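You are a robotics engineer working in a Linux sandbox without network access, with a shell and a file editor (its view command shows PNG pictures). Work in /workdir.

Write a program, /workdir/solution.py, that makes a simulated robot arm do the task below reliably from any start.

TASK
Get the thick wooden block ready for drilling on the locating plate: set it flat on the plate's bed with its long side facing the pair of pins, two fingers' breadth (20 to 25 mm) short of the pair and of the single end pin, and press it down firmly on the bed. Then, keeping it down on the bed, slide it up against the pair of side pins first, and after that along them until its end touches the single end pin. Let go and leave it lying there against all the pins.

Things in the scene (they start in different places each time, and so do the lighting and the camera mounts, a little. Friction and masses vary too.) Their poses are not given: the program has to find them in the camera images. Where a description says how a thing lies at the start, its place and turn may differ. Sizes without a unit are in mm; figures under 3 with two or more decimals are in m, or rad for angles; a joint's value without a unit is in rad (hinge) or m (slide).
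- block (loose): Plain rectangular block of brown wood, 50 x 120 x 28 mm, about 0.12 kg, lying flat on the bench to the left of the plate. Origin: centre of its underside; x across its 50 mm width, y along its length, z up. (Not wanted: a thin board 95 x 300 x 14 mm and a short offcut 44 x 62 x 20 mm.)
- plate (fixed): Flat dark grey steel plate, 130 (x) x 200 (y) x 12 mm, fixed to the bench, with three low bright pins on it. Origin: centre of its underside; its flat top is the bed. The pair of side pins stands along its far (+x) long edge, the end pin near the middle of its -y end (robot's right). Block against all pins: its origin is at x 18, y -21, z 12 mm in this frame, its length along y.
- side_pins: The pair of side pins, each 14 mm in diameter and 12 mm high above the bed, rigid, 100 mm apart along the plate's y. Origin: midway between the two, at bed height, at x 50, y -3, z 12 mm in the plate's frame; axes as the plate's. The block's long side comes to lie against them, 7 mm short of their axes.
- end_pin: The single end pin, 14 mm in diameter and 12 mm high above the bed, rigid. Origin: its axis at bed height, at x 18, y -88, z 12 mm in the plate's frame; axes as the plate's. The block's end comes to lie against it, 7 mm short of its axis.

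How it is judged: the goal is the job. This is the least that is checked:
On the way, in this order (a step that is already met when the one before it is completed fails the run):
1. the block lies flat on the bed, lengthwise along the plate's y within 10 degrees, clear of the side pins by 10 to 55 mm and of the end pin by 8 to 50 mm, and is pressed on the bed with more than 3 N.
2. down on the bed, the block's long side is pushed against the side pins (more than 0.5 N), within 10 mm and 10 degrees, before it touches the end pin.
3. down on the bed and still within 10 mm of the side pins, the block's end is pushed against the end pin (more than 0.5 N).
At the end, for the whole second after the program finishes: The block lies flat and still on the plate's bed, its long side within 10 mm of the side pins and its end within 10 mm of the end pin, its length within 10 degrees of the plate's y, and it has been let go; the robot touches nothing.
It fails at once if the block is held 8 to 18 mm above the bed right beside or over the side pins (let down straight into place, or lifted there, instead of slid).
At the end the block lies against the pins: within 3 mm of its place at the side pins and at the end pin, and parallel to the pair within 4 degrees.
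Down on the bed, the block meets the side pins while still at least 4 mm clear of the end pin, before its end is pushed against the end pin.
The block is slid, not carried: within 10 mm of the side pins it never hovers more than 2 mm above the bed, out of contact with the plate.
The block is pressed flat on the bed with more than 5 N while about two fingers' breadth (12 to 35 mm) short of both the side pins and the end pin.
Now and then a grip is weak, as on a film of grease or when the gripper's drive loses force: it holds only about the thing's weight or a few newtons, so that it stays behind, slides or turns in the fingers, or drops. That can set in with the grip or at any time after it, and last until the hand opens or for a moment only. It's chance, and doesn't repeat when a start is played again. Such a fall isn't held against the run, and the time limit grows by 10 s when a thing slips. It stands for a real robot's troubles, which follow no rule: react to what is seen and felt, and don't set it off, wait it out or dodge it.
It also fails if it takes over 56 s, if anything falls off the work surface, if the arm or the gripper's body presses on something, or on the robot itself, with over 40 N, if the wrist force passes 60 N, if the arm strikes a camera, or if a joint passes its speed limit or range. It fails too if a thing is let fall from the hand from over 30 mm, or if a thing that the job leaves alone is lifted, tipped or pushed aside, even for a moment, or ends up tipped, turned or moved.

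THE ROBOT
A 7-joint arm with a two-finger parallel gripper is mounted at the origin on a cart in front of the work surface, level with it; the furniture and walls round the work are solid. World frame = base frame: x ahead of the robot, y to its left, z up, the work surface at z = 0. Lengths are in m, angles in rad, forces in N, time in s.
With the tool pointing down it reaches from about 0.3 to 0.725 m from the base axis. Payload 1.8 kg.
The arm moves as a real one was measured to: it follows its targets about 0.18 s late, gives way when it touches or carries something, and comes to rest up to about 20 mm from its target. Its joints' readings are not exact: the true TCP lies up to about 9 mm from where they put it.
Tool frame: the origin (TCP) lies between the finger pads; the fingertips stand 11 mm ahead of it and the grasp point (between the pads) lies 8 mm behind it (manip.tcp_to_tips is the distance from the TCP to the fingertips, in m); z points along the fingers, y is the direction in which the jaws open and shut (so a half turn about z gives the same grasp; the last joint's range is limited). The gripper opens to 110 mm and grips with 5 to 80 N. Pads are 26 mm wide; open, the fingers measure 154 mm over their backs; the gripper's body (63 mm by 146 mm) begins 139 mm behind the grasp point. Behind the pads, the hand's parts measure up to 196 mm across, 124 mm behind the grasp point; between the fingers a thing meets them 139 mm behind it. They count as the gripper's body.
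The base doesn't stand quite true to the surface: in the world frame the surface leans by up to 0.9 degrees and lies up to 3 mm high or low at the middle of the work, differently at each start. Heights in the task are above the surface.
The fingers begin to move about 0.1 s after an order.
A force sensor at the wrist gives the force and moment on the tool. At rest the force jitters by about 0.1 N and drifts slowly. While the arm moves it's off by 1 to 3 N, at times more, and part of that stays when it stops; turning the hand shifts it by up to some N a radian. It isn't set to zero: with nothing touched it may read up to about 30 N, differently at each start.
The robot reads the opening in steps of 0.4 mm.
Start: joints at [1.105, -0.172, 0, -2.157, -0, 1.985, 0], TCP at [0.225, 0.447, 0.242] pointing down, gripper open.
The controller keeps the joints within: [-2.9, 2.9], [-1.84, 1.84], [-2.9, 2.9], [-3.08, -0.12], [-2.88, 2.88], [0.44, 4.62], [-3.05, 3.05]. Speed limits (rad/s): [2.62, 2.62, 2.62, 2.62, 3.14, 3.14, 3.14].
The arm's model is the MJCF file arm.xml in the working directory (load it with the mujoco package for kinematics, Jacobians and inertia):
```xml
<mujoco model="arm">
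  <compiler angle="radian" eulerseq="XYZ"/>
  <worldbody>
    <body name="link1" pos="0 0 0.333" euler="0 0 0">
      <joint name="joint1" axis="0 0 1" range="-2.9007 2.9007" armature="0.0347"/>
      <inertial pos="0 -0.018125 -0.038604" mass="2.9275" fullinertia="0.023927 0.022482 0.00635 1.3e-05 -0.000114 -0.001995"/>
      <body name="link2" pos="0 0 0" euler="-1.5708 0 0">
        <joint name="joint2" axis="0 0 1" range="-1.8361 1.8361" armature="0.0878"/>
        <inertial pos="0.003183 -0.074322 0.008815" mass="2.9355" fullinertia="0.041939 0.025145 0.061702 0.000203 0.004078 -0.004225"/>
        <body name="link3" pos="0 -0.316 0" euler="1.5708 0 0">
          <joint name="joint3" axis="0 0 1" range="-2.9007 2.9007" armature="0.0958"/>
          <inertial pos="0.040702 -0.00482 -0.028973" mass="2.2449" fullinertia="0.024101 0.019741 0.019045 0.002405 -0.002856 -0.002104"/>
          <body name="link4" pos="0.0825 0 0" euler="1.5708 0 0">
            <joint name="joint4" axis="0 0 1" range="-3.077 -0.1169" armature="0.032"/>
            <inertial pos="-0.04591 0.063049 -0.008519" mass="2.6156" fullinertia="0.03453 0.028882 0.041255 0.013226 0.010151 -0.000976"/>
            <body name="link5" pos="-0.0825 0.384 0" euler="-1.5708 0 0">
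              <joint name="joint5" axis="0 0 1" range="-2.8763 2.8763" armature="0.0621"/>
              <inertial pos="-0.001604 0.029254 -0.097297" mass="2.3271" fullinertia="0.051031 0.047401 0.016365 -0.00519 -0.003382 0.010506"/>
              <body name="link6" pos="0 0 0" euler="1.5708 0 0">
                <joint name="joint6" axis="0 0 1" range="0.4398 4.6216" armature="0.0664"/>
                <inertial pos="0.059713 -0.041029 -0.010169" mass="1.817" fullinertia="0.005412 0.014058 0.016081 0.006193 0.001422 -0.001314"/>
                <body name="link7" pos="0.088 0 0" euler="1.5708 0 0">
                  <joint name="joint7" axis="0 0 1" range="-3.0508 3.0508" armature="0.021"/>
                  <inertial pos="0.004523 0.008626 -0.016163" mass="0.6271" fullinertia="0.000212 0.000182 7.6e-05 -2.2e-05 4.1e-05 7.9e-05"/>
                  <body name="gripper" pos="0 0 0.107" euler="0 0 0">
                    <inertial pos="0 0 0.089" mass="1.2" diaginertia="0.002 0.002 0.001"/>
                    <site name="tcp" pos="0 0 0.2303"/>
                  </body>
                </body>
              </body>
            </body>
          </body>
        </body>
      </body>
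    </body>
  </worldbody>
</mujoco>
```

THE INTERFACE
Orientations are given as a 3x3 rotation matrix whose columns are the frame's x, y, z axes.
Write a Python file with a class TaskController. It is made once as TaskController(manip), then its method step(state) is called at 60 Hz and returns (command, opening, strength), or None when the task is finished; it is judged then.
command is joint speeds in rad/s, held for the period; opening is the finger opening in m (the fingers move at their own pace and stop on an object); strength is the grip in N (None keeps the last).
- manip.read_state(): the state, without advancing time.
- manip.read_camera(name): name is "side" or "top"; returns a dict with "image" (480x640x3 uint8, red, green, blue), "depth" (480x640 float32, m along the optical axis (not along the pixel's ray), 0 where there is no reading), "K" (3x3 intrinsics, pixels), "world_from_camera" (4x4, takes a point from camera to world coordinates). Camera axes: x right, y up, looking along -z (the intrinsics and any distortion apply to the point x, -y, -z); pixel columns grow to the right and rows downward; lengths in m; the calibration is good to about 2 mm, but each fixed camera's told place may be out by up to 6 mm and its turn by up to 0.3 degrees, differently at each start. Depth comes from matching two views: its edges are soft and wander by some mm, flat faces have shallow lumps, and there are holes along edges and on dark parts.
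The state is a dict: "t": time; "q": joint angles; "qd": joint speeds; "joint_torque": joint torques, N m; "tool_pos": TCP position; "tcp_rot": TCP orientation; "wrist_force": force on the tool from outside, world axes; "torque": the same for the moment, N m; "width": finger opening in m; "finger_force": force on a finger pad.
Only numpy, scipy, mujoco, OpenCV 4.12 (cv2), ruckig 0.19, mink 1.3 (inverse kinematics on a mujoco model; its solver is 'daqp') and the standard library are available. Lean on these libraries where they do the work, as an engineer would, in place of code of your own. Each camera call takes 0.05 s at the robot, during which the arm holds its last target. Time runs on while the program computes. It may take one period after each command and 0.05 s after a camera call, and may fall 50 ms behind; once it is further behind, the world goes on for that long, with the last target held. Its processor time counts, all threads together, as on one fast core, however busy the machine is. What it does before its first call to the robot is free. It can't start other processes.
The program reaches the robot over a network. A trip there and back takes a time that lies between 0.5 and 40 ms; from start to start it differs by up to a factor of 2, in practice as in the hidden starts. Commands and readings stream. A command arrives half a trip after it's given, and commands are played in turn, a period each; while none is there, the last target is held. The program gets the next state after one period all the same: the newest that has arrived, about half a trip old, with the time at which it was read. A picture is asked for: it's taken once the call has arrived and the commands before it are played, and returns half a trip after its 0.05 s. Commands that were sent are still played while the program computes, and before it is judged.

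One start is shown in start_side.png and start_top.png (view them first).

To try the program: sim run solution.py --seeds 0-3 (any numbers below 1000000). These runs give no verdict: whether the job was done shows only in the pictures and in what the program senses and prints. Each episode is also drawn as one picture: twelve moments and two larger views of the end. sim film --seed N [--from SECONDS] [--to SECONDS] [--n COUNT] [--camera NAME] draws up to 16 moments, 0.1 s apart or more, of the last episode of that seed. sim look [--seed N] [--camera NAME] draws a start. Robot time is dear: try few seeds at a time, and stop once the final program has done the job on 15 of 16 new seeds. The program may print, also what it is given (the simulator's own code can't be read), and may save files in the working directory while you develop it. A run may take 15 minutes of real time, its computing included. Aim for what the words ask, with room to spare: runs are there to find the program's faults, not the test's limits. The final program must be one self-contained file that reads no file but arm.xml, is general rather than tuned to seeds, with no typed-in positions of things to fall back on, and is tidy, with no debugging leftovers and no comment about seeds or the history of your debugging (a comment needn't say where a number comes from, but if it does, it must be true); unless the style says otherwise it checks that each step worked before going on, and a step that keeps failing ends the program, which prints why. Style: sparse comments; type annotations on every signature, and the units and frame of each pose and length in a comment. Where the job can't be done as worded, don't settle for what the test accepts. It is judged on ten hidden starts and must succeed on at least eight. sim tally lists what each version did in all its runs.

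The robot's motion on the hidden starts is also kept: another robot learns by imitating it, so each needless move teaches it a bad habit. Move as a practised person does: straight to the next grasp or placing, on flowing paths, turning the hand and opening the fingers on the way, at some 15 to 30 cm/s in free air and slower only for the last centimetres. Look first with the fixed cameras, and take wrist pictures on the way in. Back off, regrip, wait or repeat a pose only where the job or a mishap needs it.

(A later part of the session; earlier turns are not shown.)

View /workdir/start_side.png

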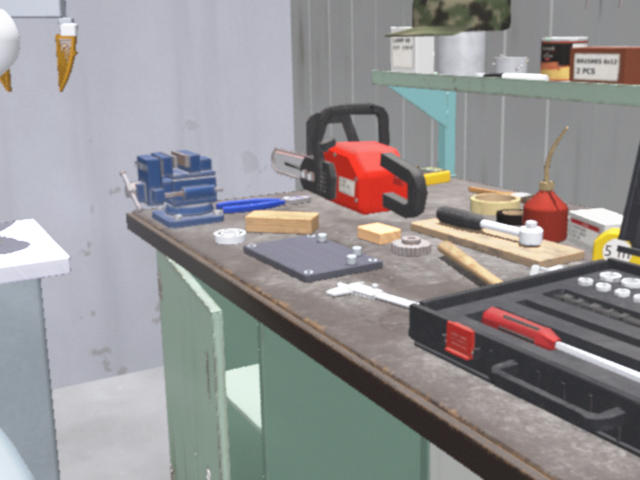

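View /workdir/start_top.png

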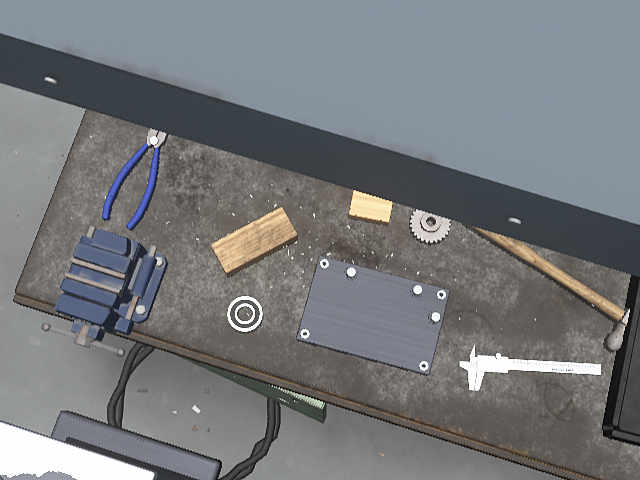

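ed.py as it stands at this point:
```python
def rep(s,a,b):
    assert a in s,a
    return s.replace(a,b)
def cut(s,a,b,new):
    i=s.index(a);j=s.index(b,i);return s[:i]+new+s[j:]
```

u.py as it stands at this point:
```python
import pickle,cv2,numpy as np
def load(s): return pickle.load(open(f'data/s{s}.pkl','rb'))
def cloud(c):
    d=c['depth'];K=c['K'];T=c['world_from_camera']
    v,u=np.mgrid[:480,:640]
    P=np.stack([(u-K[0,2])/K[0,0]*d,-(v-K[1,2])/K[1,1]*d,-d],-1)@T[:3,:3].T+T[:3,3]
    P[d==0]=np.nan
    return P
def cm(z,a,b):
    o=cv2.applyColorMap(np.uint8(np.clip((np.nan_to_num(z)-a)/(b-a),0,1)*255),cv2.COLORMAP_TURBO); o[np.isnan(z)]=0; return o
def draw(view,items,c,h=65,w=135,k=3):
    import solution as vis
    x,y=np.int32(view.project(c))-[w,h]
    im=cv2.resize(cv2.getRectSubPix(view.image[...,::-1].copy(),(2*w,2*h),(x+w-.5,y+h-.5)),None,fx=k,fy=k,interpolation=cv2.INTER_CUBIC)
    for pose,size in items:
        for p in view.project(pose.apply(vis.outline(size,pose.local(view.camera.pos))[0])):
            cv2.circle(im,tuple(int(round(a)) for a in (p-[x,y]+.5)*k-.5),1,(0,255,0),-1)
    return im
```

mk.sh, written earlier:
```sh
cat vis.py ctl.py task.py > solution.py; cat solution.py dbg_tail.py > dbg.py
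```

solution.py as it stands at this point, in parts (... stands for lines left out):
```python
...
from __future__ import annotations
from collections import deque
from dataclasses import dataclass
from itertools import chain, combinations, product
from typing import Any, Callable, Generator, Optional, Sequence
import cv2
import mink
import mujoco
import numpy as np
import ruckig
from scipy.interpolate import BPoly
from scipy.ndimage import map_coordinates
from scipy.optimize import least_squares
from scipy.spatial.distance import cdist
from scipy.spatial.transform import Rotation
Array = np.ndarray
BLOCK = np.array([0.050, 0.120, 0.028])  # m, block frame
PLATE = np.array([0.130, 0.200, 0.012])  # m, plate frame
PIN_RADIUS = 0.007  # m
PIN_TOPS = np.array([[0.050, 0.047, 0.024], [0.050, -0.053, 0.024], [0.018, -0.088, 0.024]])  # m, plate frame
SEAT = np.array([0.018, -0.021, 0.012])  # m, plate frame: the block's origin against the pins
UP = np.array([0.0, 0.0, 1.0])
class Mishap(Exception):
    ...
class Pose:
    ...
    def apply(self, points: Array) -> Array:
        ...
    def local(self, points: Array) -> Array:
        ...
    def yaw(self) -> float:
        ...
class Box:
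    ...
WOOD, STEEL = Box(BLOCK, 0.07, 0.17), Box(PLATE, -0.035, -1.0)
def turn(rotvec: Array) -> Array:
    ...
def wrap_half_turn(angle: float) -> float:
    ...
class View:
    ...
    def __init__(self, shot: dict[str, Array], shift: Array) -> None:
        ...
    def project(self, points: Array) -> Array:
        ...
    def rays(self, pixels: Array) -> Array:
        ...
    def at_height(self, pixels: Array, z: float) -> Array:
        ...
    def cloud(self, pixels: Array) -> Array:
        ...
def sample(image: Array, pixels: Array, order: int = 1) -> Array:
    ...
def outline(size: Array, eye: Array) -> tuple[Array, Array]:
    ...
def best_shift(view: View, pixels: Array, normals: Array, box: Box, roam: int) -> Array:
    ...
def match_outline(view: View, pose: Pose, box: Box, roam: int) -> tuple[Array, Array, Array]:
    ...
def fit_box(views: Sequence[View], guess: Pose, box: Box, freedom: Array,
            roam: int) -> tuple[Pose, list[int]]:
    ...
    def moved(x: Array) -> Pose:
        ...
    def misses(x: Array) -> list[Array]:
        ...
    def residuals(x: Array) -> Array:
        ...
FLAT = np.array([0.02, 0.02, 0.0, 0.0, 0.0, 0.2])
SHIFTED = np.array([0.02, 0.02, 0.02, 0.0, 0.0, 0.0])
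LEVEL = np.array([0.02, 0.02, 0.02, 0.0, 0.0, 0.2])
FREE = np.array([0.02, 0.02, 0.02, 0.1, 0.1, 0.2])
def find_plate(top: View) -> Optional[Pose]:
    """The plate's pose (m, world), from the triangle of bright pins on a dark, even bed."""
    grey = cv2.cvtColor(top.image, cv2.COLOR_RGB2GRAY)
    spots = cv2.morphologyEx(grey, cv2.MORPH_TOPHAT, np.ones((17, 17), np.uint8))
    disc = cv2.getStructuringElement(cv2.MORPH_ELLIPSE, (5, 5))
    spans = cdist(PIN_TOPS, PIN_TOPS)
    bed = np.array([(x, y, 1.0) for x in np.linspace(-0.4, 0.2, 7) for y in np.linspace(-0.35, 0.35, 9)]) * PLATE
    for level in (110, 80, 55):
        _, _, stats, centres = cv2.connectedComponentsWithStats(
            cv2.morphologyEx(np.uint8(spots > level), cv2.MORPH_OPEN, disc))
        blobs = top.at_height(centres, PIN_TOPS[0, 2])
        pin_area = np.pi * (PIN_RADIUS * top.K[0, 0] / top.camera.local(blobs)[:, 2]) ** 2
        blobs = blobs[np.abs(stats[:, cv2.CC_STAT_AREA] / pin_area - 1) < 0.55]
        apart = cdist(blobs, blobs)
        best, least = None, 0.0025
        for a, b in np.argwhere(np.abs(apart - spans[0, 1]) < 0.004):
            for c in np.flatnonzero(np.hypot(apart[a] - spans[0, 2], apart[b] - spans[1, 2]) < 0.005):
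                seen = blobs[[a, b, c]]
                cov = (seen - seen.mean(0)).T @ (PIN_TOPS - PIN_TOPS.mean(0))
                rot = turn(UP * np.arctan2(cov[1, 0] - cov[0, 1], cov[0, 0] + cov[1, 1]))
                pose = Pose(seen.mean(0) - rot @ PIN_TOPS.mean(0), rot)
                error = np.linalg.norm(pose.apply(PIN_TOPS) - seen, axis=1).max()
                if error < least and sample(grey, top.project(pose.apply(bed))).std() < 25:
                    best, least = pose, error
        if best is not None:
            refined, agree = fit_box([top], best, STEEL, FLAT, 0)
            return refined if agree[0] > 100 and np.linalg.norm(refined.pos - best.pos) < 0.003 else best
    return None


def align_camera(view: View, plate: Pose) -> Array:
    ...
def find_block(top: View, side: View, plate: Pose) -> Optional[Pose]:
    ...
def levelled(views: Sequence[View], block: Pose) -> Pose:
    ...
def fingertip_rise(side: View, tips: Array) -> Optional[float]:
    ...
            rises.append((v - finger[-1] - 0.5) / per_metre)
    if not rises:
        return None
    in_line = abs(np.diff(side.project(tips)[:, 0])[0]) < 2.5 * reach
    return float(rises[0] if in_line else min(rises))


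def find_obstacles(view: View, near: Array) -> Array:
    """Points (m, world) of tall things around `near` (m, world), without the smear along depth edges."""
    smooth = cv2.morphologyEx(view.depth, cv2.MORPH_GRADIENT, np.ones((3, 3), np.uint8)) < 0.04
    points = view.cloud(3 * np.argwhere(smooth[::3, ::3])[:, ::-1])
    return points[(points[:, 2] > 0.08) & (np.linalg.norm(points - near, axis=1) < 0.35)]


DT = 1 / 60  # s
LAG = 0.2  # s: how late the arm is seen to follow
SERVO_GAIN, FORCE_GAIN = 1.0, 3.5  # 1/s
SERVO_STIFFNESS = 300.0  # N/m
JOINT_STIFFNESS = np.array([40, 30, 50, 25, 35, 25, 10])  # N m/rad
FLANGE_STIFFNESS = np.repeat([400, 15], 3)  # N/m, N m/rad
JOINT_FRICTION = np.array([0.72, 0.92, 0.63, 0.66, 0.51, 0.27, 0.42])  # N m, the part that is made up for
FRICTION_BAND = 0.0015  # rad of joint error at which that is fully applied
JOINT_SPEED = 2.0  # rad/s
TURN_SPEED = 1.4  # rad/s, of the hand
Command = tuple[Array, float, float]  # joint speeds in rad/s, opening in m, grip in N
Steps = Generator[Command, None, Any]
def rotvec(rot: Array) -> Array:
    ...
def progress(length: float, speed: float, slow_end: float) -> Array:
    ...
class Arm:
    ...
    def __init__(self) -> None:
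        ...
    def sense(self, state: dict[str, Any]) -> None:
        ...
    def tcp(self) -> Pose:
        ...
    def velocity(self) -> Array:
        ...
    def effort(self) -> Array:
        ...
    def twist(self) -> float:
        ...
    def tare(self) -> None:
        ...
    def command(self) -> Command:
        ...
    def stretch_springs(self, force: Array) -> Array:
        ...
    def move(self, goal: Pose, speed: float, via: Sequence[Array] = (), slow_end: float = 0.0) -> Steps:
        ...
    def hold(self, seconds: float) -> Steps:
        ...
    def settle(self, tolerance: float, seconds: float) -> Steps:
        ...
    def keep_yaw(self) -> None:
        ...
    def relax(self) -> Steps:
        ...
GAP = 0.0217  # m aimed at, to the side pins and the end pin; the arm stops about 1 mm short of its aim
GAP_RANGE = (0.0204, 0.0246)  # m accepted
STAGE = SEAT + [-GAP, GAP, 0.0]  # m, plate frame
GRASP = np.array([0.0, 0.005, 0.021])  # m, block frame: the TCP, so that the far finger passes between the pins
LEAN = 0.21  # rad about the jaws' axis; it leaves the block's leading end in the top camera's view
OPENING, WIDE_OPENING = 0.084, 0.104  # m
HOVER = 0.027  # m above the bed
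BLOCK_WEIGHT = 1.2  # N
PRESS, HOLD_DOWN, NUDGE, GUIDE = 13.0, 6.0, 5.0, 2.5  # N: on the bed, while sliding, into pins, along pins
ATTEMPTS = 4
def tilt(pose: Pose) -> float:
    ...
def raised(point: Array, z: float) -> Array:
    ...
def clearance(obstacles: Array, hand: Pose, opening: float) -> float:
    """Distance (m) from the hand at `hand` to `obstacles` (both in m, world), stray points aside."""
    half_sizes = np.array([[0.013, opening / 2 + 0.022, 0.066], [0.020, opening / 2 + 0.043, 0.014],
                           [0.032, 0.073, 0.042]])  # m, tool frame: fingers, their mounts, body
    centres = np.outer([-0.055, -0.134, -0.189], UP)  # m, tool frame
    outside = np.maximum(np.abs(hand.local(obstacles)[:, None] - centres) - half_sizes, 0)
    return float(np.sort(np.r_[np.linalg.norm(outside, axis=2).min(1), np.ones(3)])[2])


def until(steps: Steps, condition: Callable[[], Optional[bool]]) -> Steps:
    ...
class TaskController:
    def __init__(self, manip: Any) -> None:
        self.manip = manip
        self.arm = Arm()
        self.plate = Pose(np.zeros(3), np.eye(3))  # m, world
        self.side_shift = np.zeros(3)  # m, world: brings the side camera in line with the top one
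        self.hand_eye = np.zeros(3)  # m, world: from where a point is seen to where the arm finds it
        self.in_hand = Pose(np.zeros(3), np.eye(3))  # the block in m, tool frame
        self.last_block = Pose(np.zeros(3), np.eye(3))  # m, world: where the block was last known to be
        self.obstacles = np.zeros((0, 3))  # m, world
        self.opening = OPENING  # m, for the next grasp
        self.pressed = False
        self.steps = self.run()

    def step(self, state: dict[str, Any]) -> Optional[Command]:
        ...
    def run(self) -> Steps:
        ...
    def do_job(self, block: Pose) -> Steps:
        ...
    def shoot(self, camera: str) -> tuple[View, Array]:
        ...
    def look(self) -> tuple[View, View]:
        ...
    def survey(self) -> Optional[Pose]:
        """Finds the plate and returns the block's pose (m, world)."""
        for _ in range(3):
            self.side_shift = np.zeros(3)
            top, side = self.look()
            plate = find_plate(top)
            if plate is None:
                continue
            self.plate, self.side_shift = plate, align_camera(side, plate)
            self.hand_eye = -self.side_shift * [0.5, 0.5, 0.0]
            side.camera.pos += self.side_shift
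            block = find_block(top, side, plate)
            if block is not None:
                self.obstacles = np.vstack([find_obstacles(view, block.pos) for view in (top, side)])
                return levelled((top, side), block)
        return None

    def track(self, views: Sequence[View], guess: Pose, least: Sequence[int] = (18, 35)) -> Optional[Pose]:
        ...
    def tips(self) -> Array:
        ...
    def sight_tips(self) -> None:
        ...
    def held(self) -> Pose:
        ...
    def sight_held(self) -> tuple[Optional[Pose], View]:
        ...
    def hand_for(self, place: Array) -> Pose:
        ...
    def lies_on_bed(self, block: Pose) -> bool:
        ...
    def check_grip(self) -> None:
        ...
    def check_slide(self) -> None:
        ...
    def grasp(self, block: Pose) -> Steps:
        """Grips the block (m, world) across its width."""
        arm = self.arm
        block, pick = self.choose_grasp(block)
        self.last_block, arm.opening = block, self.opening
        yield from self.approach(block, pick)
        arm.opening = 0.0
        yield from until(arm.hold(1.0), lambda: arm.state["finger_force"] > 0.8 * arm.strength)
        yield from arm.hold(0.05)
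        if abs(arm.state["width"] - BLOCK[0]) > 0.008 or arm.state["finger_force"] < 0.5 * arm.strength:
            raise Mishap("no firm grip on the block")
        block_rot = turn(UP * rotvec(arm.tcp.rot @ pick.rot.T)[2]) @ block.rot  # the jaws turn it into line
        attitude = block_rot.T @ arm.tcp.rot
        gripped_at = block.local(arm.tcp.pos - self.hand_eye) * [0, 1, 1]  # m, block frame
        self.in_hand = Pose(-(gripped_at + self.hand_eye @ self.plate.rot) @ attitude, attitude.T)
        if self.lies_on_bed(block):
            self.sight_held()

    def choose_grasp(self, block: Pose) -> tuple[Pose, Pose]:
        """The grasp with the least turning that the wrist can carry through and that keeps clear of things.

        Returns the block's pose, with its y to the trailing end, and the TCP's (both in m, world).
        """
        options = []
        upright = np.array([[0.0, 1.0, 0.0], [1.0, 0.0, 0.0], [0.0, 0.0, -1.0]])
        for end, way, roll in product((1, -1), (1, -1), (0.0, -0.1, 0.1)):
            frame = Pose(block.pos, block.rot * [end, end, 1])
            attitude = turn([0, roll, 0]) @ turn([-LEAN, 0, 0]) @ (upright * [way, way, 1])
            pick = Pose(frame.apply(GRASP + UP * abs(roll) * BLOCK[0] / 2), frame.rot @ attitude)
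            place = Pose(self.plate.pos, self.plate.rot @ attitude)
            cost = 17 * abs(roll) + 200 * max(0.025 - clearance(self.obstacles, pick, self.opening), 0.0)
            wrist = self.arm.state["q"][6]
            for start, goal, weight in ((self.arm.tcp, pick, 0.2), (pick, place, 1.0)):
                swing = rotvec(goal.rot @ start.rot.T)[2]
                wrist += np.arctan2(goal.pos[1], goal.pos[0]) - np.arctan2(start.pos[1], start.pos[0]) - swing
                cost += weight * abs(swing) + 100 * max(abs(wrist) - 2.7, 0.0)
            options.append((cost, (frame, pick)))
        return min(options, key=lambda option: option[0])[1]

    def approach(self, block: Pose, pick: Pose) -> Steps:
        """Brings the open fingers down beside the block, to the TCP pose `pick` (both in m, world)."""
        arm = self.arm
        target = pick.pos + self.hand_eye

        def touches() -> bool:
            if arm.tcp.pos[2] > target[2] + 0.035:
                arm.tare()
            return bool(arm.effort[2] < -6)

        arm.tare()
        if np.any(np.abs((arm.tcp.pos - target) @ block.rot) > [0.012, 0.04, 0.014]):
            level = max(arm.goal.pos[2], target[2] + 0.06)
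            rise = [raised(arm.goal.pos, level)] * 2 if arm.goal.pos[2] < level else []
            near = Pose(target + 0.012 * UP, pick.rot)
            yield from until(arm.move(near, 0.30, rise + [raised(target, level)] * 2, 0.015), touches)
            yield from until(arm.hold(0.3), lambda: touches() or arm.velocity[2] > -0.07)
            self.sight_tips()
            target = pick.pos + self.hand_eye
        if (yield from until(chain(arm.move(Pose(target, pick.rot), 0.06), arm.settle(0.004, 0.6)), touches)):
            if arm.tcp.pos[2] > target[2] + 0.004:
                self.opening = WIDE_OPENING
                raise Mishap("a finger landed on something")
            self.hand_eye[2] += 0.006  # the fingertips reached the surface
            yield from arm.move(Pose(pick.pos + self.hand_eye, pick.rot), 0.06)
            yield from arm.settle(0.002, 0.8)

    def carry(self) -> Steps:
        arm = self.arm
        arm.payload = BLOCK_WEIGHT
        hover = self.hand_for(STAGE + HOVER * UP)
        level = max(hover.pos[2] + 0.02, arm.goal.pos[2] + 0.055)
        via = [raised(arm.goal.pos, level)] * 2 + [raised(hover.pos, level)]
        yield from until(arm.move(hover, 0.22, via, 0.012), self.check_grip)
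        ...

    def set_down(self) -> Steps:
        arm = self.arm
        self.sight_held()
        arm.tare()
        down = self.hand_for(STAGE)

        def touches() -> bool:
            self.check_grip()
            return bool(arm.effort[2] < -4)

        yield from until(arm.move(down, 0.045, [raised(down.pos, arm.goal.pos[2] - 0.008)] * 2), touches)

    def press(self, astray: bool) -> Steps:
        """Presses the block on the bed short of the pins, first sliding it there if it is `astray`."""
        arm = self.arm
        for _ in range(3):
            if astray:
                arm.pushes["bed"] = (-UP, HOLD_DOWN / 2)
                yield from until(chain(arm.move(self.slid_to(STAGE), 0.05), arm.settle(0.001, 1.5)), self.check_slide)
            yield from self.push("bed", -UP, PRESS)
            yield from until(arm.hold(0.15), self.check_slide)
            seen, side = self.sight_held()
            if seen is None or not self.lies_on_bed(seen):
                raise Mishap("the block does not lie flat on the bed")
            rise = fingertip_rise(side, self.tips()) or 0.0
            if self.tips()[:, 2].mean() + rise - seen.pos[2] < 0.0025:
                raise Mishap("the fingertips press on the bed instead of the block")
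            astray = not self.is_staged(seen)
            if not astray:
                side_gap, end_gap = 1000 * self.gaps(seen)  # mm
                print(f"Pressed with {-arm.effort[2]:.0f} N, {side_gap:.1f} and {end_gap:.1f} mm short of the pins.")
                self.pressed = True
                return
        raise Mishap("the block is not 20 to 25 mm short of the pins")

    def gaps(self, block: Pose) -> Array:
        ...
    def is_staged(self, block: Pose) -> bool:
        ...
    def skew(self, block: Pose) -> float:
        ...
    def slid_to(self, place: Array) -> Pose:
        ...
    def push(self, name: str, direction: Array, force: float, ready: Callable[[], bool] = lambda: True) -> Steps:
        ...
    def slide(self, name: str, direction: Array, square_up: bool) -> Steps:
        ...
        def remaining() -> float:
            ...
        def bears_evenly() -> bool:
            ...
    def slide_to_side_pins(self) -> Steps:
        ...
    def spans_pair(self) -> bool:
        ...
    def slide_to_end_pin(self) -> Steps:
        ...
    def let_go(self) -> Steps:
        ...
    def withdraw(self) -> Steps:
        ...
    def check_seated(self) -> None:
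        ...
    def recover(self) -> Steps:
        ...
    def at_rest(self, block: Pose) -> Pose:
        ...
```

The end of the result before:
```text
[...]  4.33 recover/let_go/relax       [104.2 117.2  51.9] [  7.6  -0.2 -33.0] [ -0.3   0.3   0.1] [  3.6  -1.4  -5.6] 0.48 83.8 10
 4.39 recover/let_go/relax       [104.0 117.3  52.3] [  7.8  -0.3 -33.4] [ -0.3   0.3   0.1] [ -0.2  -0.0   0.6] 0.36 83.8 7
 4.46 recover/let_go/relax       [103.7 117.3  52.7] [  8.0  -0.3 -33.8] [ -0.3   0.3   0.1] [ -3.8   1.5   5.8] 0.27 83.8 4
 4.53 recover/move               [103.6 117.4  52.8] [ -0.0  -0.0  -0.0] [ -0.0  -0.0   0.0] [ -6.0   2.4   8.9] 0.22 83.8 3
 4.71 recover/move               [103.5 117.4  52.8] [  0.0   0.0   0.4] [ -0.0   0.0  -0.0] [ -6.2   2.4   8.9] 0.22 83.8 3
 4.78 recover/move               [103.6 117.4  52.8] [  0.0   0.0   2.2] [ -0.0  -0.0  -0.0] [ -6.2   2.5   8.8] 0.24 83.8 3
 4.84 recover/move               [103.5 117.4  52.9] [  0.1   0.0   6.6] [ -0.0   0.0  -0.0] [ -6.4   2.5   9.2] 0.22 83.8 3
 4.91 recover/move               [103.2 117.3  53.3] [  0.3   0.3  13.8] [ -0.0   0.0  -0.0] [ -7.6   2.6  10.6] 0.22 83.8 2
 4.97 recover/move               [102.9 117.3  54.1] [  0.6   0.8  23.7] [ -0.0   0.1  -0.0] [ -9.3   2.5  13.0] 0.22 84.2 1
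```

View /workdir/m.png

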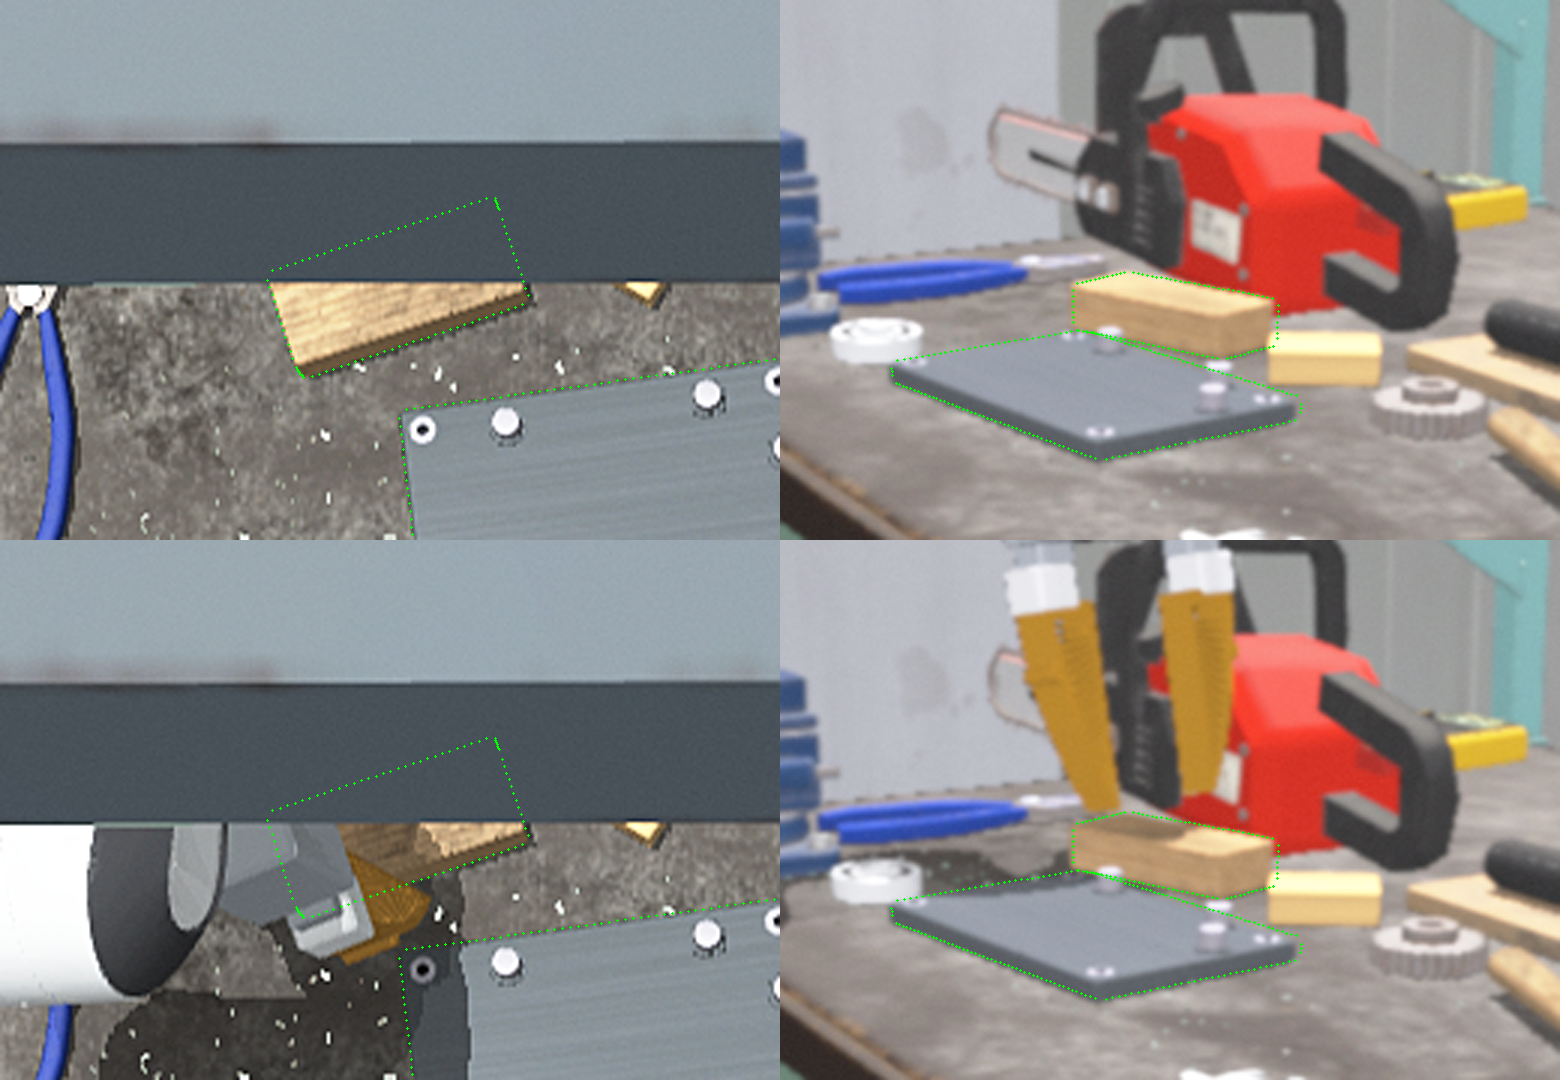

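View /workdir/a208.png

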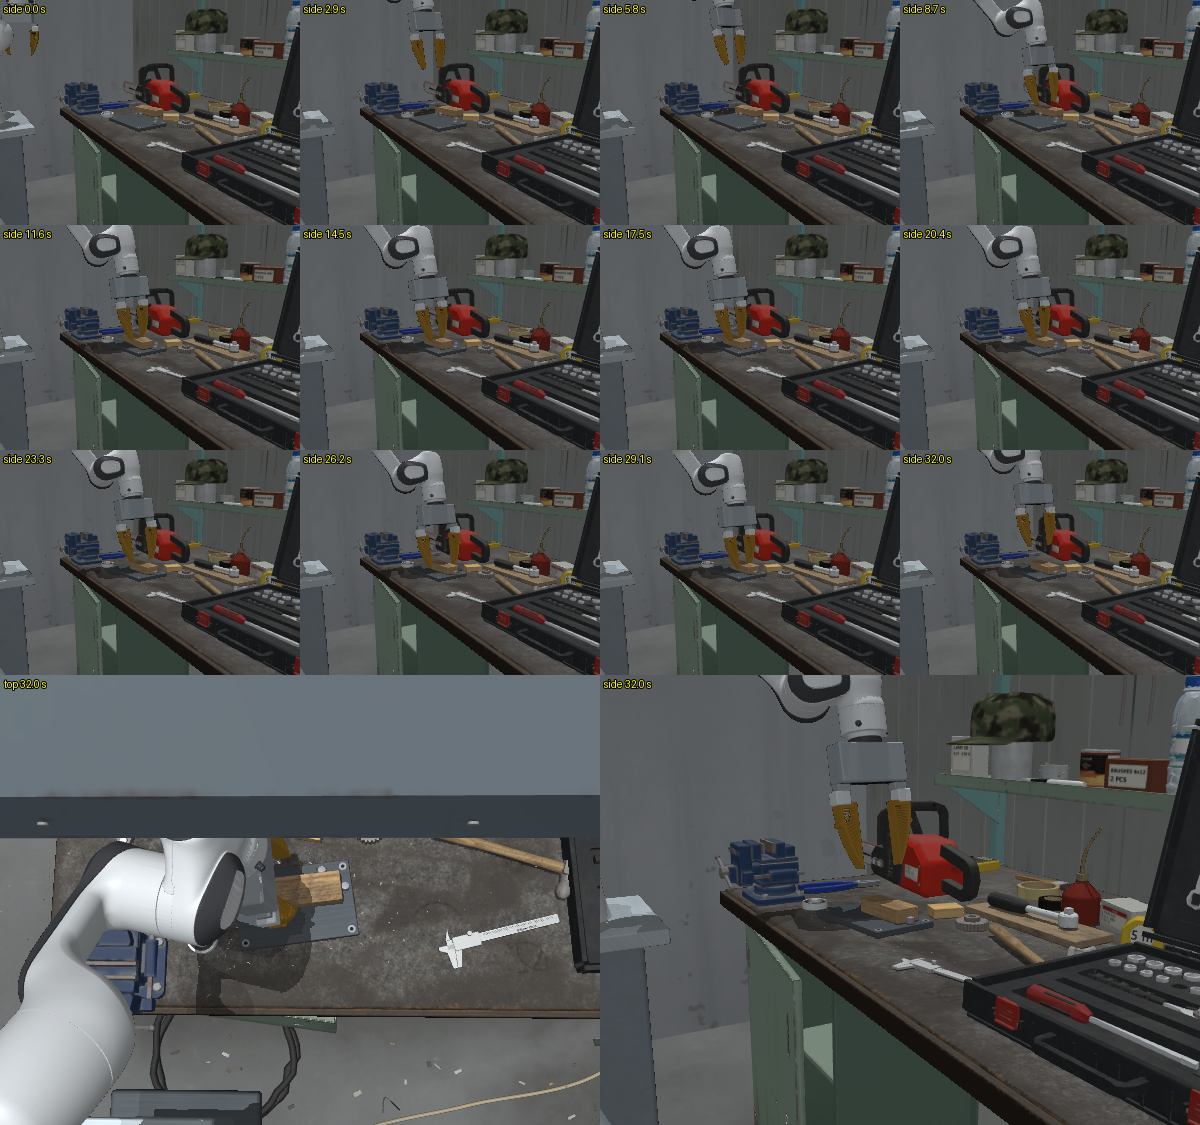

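```bash
cd /workdir; cp solution.py v16.py; python - <<'E'
from ed import *
s=open('solution.py').read()
s=cut(s,"def find_obstacles","\n\nDT =",'''def find_obstacles(view: View, plate: Pose, near: Array) -> Array:
    """Points (m, world) of tall things around `near` (m, world); the plate gives the depth's scale."""
    bed = plate.apply(BED_SAMPLES)
    ratios = sample(view.depth, view.project(bed), 0) / view.camera.local(bed)[:, 2]
    scale = np.median(np.r_[ratios[ratios > 0], 1.0])
    smooth = cv2.morphologyEx(view.depth, cv2.MORPH_GRADIENT, np.ones((3, 3), np.uint8)) < 0.04
    points = view.cloud(3 * np.argwhere(smooth[::3, ::3])[:, ::-1])
    points = view.camera.pos + (points - view.camera.pos) / scale
    return points[(points[:, 2] > 0.06) & (np.linalg.norm(points - near, axis=1) < 0.3)]
''')
s=rep(s,"find_obstacles(view, block.pos)","find_obstacles(view, plate, block.pos)")
s=cut(s,"    bed = np.array([(x, y, 1.0)","    for level in","").replace("pose.apply(bed)","pose.apply(BED_SAMPLES)")
s=rep(s,"UP = np","BED_SAMPLES = np.mgrid[-0.05:0.025:7j, -0.07:0.07:9j, PLATE[2]:PLATE[2]:1j].reshape(3, -1).T  # m, plate frame\nUP = np")
s=cut(s,"    half_sizes =","    outside =",'''    half_sizes = np.array([[0.013, opening / 2 + 0.014, 0.02], [0.013, opening / 2 + 0.022, 0.046],
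                           [0.020, opening / 2 + 0.043, 0.014], [0.032, 0.073, 0.042]])  # m, tool frame
    centres = np.outer([-0.009, -0.075, -0.134, -0.189], UP)  # m, tool frame: tips, fingers, their mounts, body
''')
s=rep(s,"for end, way, roll in product((1, -1), (1, -1), (0.0, -0.1, 0.1)):","for end, way, dodge in product((1, -1), (1, -1), (0.0, -0.5, 0.5, -1.0, 1.0)):")
s=rep(s,"            attitude = turn([0, roll, 0])","            roll = dodge * EVADE_ROLL\n            offset = np.array([dodge * EVADE_SHIFT, 0.0, abs(roll) * BLOCK[0] / 3])  # m, block frame\n            attitude = turn([0, roll, 0])")
s=rep(s,"GRASP + UP * abs(roll) * BLOCK[0] / 2","GRASP + offset")
s=cut(s,"            cost = 17","            wrist = self","""            lacking = max(0.03 - clearance(self.obstacles, pick, OPENING), 0.0)  # m
            cost = 2 * abs(dodge) + (lacking / 0.007) ** 2
""").replace("dodge","aside")
s=rep(s,"HOVER =","EVADE_ROLL, EVADE_SHIFT = 0.16, 0.006  # rad, m: the most the hand tips and shifts away from a tall neighbour\nHOVER =")
s=rep(s,"        self.last_block, arm.opening = block, self.opening\n","""        roomy = clearance(self.obstacles, pick, WIDE_OPENING) > 0.025
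        self.last_block, arm.opening = block, WIDE_OPENING if self.bumped and roomy else OPENING
""")
s=rep(s,"        self.opening = OPENING  # m, for the next grasp\n","        self.bumped = False\n")
s=cut(s,"        def touches() -> bool:\n            if arm.tcp.pos[2] > target","            self.hand_eye[2] += 0.006",'''        def touches() -> bool:
            arm.force_zero -= 2 * DT * arm.effort  # follows the sensor's drift, but not a knock
            lowering = arm.goal.pos[2] < arm.tcp.pos[2]
            return bool(lowering and (arm.state["finger_force"] > 3 or arm.effort[2] < -7))

        def descend() -> Steps:
            if np.any(np.abs((arm.tcp.pos - target) @ block.rot) > [0.012, 0.04, 0.014]):
                level = max(arm.goal.pos[2], target[2] + 0.06)
                rise = [raised(arm.goal.pos, level)] * 2 if arm.goal.pos[2] < level else []
                near = Pose(target + 0.012 * UP, pick.rot)
                tight = clearance(self.obstacles, pick, arm.opening) < 0.02
                yield from arm.move(near, 0.30, rise + [raised(target, level)] * 2, 0.07 if tight else 0.015)
                yield from until(arm.hold(0.3), lambda: arm.velocity[2] > -0.07)
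                self.sight_tips()
            yield from arm.move(Pose(pick.pos + self.hand_eye, pick.rot), 0.06)
            yield from arm.settle(0.004, 0.6)

        arm.tare()
        if (yield from until(descend(), touches)):
            if arm.tcp.pos[2] > pick.pos[2] + self.hand_eye[2] + 0.004:
                self.bumped = True
                self.hand_eye -= block.rot[:, 0] * np.clip(arm.effort @ block.rot[:, 0] / 1000, -0.004, 0.004)
                raise Mishap("the hand met something on its way down")
''')
s=rep(s,"                self.hand_eye -= block.rot[:, 0] * np.clip(arm.effort @ block.rot[:, 0] / 1000, -0.004, 0.004)\n","                give_way = np.clip(-0.001 * arm.effort @ block.rot[:, 0], -0.004, 0.004)  # m, across the block\n                self.hand_eye += give_way * block.rot[:, 0]\n")
s=rep(s,"        if self.lies_on_bed(block):\n            self.sight_held()","        if self.lies_on_bed(block):\n            self.sight_held()")
s=rep(s,"            yield from arm.settle(0.002, 0.8)\n","            yield from arm.settle(0.002, 0.8)\n        arm.tare()\n")
open('solution.py','w').write(s)
E
sed -i 's/s.opening/OPENING/' dbg_tail.py; sh mk.sh; python - <<'E'
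from u import *
import dbg,glob,time
mx=[];ff=[]
for f in ['data/k208.pkl']+sorted(glob.glob('data/r_*')):
    L,pics,*_=pickle.load(open(f,'rb'))
    class M:
        tcp_to_tips=.011
        def read_camera(s,n):return pics[n=='side'][2]
        def read_state(s):return L[0]
    c=dbg._Base(M());c.arm.sense(L[0]);b=c.survey();t=time.process_time();fr,p=c.choose_grasp(b);t=time.process_time()-t;cl=dbg.clearance(c.obstacles,p,.084)
    if cl<.04:print(f,b.pos*1e3,'yaw %.0f roll %.2f clr %.0f t %.3f'%(np.degrees(fr.yaw),p.rot[2,1],cl*1e3,t))
    A=[l for l in L if l['t']<3.3 and len(L)>9]
    if A:
        z=A[0]['wrist_force'][2];e=[];F=[l['wrist_force'][2] for l in A]
        for i in range(4,len(A)):x=np.mean(F[i-4:i])-z;z+=x/30;e.append(x)
        mx.append(max(e));ff.append(max(l['finger_force'] for l in A))
print('free-air guard signals',np.array(mx),max(ff))
E
sim run dbg.py --seeds 208; sim tally | tail -1
```

```text
data/k208.pkl [ 615.3 -181.2    0.4] yaw 19 roll 0.16 clr 10 t 0.006
data/r_412_328.pkl [ 590.0 -206.9   -1.4] yaw 45 roll 0.00 clr 36 t 0.006
data/r_414_373.pkl [ 607.8 -208.0   -0.8] yaw 59 roll 0.00 clr 29 t 0.005
data/r_433_297.pkl [ 620.7 -249.9    0.6] yaw 45 roll 0.00 clr 27 t 0.005
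data/r_433_370.pkl [ 448.6 -155.2    2.4] yaw 74 roll 0.00 clr 27 t 0.007
data/r_453_376.pkl [ 577.8 -119.9    3.6] yaw -75 roll 0.00 clr 30 t 0.008
data/r_473_306.pkl [ 581.3 -119.6    3.8] yaw 25 roll 0.00 clr 25 t 0.008
data/r_477_324.pkl [ 572.6 -104.0    1.7] yaw -40 roll 0.00 clr 32 t 0.008
data/r_501_354.pkl [ 594.4 -136.9   -4.4] yaw -19 roll 0.16 clr 29 t 0.007
data/r_502_290.pkl [ 615.3 -181.2    0.4] yaw 19 roll 0.16 clr 10 t 0.006
data/r_505_383.pkl [ 498.5 -129.3    2.9] yaw -33 roll 0.00 clr 24 t 0.008
data/r_508_331.pkl [ 578.7 -114.0    0.3] yaw -23 roll 0.00 clr 30 t 0.008
free-air guard signals [2.2 1.9 1.5 1.6 1.3 2.1 1.9 1.5 1.6 1.8 2.2 1.6 1.6 1.6] 0.0
seed 208: ran (14.95 s, 0.13 s of it while the program computed)
  peaks (forces smoothed over 0.04 s; joint_speed as a share of its limit): {'wrist_N': 11.91, 'joint_speed': 0.29}
  printed:
    block [ 615.3 -181.2    0.4] yaw 19 tilt 0 roll 0.16 clr 10
    4.7 hand_eye [ 4.0 -1.0  6.5] moved -2.9
    7.1 carry: guess [-22.7  22.9  26.7] [0.1 0.2 0.1] seen [-21.2  23.7  26.1] [0.0 1.3 1.2] [45, 70] tips over bed 39.9
    9.0 press: guess [-22.0  22.9  -1.6] [0.1 0.1 0.0] seen [-21.3  22.8  -1.2] [-0.1  0.3  0.4] [45, 72] tips over bed 12.2
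    Pressed with 14 N, 21.3 and 22.8 mm short of the pins.
    13.6 withdraw/settle: guess [-0.0  0.0  0.0] [0.0 0.0 0.0] seen [ 0.4  0.3 -1.5] [-0.1  0.2 -0.5] [70, 84] tips over bed 100.8
    Done: the block lies within 0.4 mm and 0.5 degrees of its place.
    data/r_502_290.pkl
seed 208 drawn, picture: /workdir/pics/film_91_208.png
1 run
The program as it stands hasn't run.
```

```bash
cd /workdir; sed -i 's/lowering = arm.goal.pos\[2\] < arm.tcp.pos\[2\]$/lowering = arm.goal.pos[2] < arm.tcp.pos[2] - 0.001/' solution.py; sh mk.sh; cat dbg.py fault_tail.py > flt.py; for s in 0 3-4; do sim run flt.py --seeds $s | grep -E "ran|peaks|INJECT| s: |Pressed|Done|rror"; done; awk 'length>120' solution.py
```

```text
seed 0: ran (20.45 s, 0.2 s of it while the program computed)
  peaks (forces smoothed over 0.04 s; joint_speed as a share of its limit): {'wrist_N': 15.87, 'joint_speed': 0.48}
    INJECT ('carry', 0.75, 'drop') 5.1
    5.5 s: the block is not in the fingers
    Pressed with 16 N, 22.7 and 23.8 mm short of the pins.
    Done: the block lies within 0.1 mm and 0.4 degrees of its place.
seed 3: ran (18.63 s, 0.16 s of it while the program computed)
  peaks (forces smoothed over 0.04 s; joint_speed as a share of its limit): {'wrist_N': 13.83, 'joint_speed': 0.25}
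    INJECT ('press', 0.2, 'loose') 7.7
    8.2 s: the block slips in the fingers
    Pressed with 14 N, 22.4 and 22.1 mm short of the pins.
    Done: the block lies within 0.4 mm and 1.3 degrees of its place.
seed 4: ran (17.62 s, 0.16 s of it while the program computed)
  peaks (forces smoothed over 0.04 s; joint_speed as a share of its limit): {'wrist_N': 12.65, 'joint_speed': 0.47}
    Pressed with 14 N, 23.4 and 23.0 mm short of the pins.
    INJECT ('slide_to_end', 0.3, 'loose') 10.0
    10.4 s: the block slips in the fingers
    Done: the block lies within 0.3 mm and 0.5 degrees of its place.
```

```bash
cd /workdir; for s in 300-307 308-315; do sim run solution.py --seeds $s | grep -vE "drawn|printed"; done; sim tally | tail -3; python - <<'E'
import cv2,glob,numpy as np
I=[cv2.imread(glob.glob(f'pics/film_*_{s}.png')[0])[820:1000,720:1040] for s in range(300,316)]
I=[cv2.resize(cv2.convertScaleAbs(i,alpha=1.6),None,fx=1.25,fy=1.25) for i in I]
cv2.imwrite('m.png',np.vstack([np.hstack(I[i:i+4]) for i in range(0,16,4)]))
E
```

View /workdir/m.png

```text
seed 300: ran (14.67 s, 0.07 s of it while the program computed)
  peaks (forces smoothed over 0.04 s; joint_speed as a share of its limit): {'wrist_N': 12.62, 'joint_speed': 0.37}
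    Pressed with 13 N, 21.5 and 22.5 mm short of the pins.
    Done: the block lies within 0.3 mm and 0.6 degrees of its place.
seed 301: ran (14.62 s, 0.07 s of it while the program computed)
  peaks (forces smoothed over 0.04 s; joint_speed as a share of its limit): {'wrist_N': 12.79, 'joint_speed': 0.34}
    Pressed with 14 N, 21.8 and 23.1 mm short of the pins.
    Done: the block lies within 0.5 mm and 0.5 degrees of its place.
seed 302: ran (14.8 s, 0.07 s of it while the program computed)
  peaks (forces smoothed over 0.04 s; joint_speed as a share of its limit): {'wrist_N': 11.93, 'joint_speed': 0.5}
    Pressed with 13 N, 21.8 and 22.2 mm short of the pins.
    Done: the block lies within 0.8 mm and 1.2 degrees of its place.
seed 303: ran (14.91 s, 0.07 s of it while the program computed)
  peaks (forces smoothed over 0.04 s; joint_speed as a share of its limit): {'wrist_N': 12.82, 'joint_speed': 0.27}
    Pressed with 13 N, 21.3 and 22.8 mm short of the pins.
    Done: the block lies within 0.4 mm and 0.8 degrees of its place.
seed 304: ran (14.7 s, 0.07 s of it while the program computed)
  peaks (forces smoothed over 0.04 s; joint_speed as a share of its limit): {'wrist_N': 12.67, 'joint_speed': 0.5}
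    Pressed with 14 N, 22.0 and 23.6 mm short of the pins.
    Done: the block lies within 0.3 mm and 0.8 degrees of its place.
seed 305: ran (14.34 s, 0.07 s of it while the program computed)
  peaks (forces smoothed over 0.04 s; joint_speed as a share of its limit): {'wrist_N': 12.94, 'joint_speed': 0.38}
    Pressed with 14 N, 22.6 and 23.4 mm short of the pins.
    Done: the block lies within 0.3 mm and 0.7 degrees of its place.
seed 306: ran (14.52 s, 0.07 s of it while the program computed)
  peaks (forces smoothed over 0.04 s; joint_speed as a share of its limit): {'wrist_N': 12.71, 'joint_speed': 0.25}
    Pressed with 13 N, 21.5 and 22.6 mm short of the pins.
    Done: the block lies within 0.1 mm and 0.2 degrees of its place.
seed 307: ran (14.27 s, 0.08 s of it while the program computed)
  peaks (forces smoothed over 0.04 s; joint_speed as a share of its limit): {'wrist_N': 12.47, 'joint_speed': 0.52}
    Pressed with 14 N, 21.8 and 23.1 mm short of the pins.
    Done: the block lies within 0.7 mm and 0.5 degrees of its place.
8 run
seed 308: ran (14.62 s, 0.07 s of it while the program computed)
  peaks (forces smoothed over 0.04 s; joint_speed as a share of its limit): {'wrist_N': 12.94, 'joint_speed': 0.39}
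    Pressed with 14 N, 22.1 and 22.8 mm short of the pins.
    Done: the block lies within 0.4 mm and 1.3 degrees of its place.
seed 309: ran (14.58 s, 0.08 s of it while the program computed)
  peaks (forces smoothed over 0.04 s; joint_speed as a share of its limit): {'wrist_N': 12.83, 'joint_speed': 0.48}
    Pressed with 14 N, 22.6 and 22.9 mm short of the pins.
    Done: the block lies within 0.8 mm and 0.1 degrees of its place.
seed 310: ran (14.25 s, 0.07 s of it while the program computed)
  peaks (forces smoothed over 0.04 s; joint_speed as a share of its limit): {'wrist_N': 12.59, 'joint_speed': 0.31}
    Pressed with 14 N, 21.7 and 23.1 mm short of the pins.
    Done: the block lies within 0.5 mm and 0.1 degrees of its place.
seed 311: ran (14.28 s, 0.07 s of it while the program computed)
  peaks (forces smoothed over 0.04 s; joint_speed as a share of its limit): {'wrist_N': 12.4, 'joint_speed': 0.48}
    Pressed with 14 N, 21.8 and 23.2 mm short of the pins.
    Done: the block lies within 0.2 mm and 0.4 degrees of its place.
seed 312: ran (14.58 s, 0.07 s of it while the program computed)
  peaks (forces smoothed over 0.04 s; joint_speed as a share of its limit): {'wrist_N': 12.42, 'joint_speed': 0.27}
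    Pressed with 14 N, 22.9 and 23.2 mm short of the pins.
    Done: the block lies within 0.2 mm and 1.0 degrees of its place.
seed 313: ran (14.72 s, 0.08 s of it while the program computed)
  peaks (forces smoothed over 0.04 s; joint_speed as a share of its limit): {'wrist_N': 13.41, 'joint_speed': 0.3}
    Pressed with 14 N, 22.6 and 23.9 mm short of the pins.
    Done: the block lies within 0.1 mm and 0.5 degrees of its place.
seed 314: ran (17.82 s, 0.07 s of it while the program computed)
  peaks (forces smoothed over 0.04 s; joint_speed as a share of its limit): {'wrist_N': 13.65, 'joint_speed': 0.44}
    7.9 s: the block slips in the fingers
    Pressed with 13 N, 22.4 and 22.4 mm short of the pins.
    Done: the block lies within 0.2 mm and 0.9 degrees of its place.
seed 315: ran (14.79 s, 0.07 s of it while the program computed)
  peaks (forces smoothed over 0.04 s; joint_speed as a share of its limit): {'wrist_N': 13.24, 'joint_speed': 0.53}
    Pressed with 14 N, 23.2 and 22.6 mm short of the pins.
    Done: the block lies within 0.4 mm and 0.8 degrees of its place.
8 run
version 18, dbg.py: 1 runs, on seeds 208; peak wrist force 12 N, highest fall 0 mm, largest shift of a thing to be left alone 0 mm
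version 19, flt.py: 3 runs, on seeds 0,3-4; peak wrist force 16 N, highest fall 31 mm, largest shift of a thing to be left alone 0 mm
version 20, solution.py as it stands: 16 runs, on seeds 300-315; peak wrist force 14 N, highest fall 0 mm, largest shift of a thing to be left alone 0 mm
```

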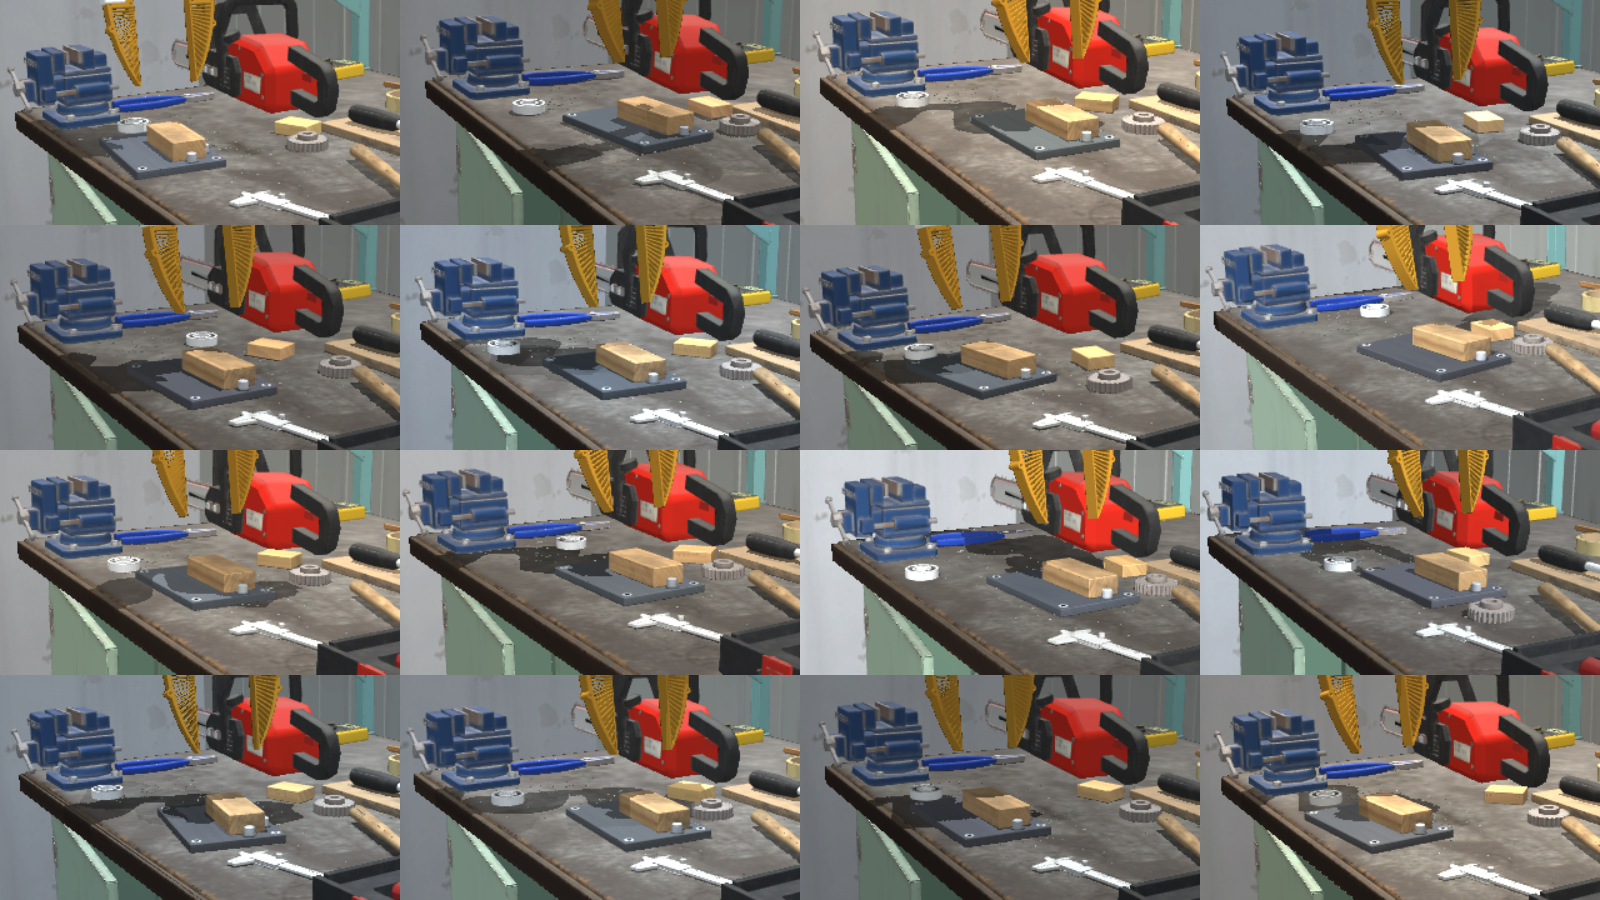

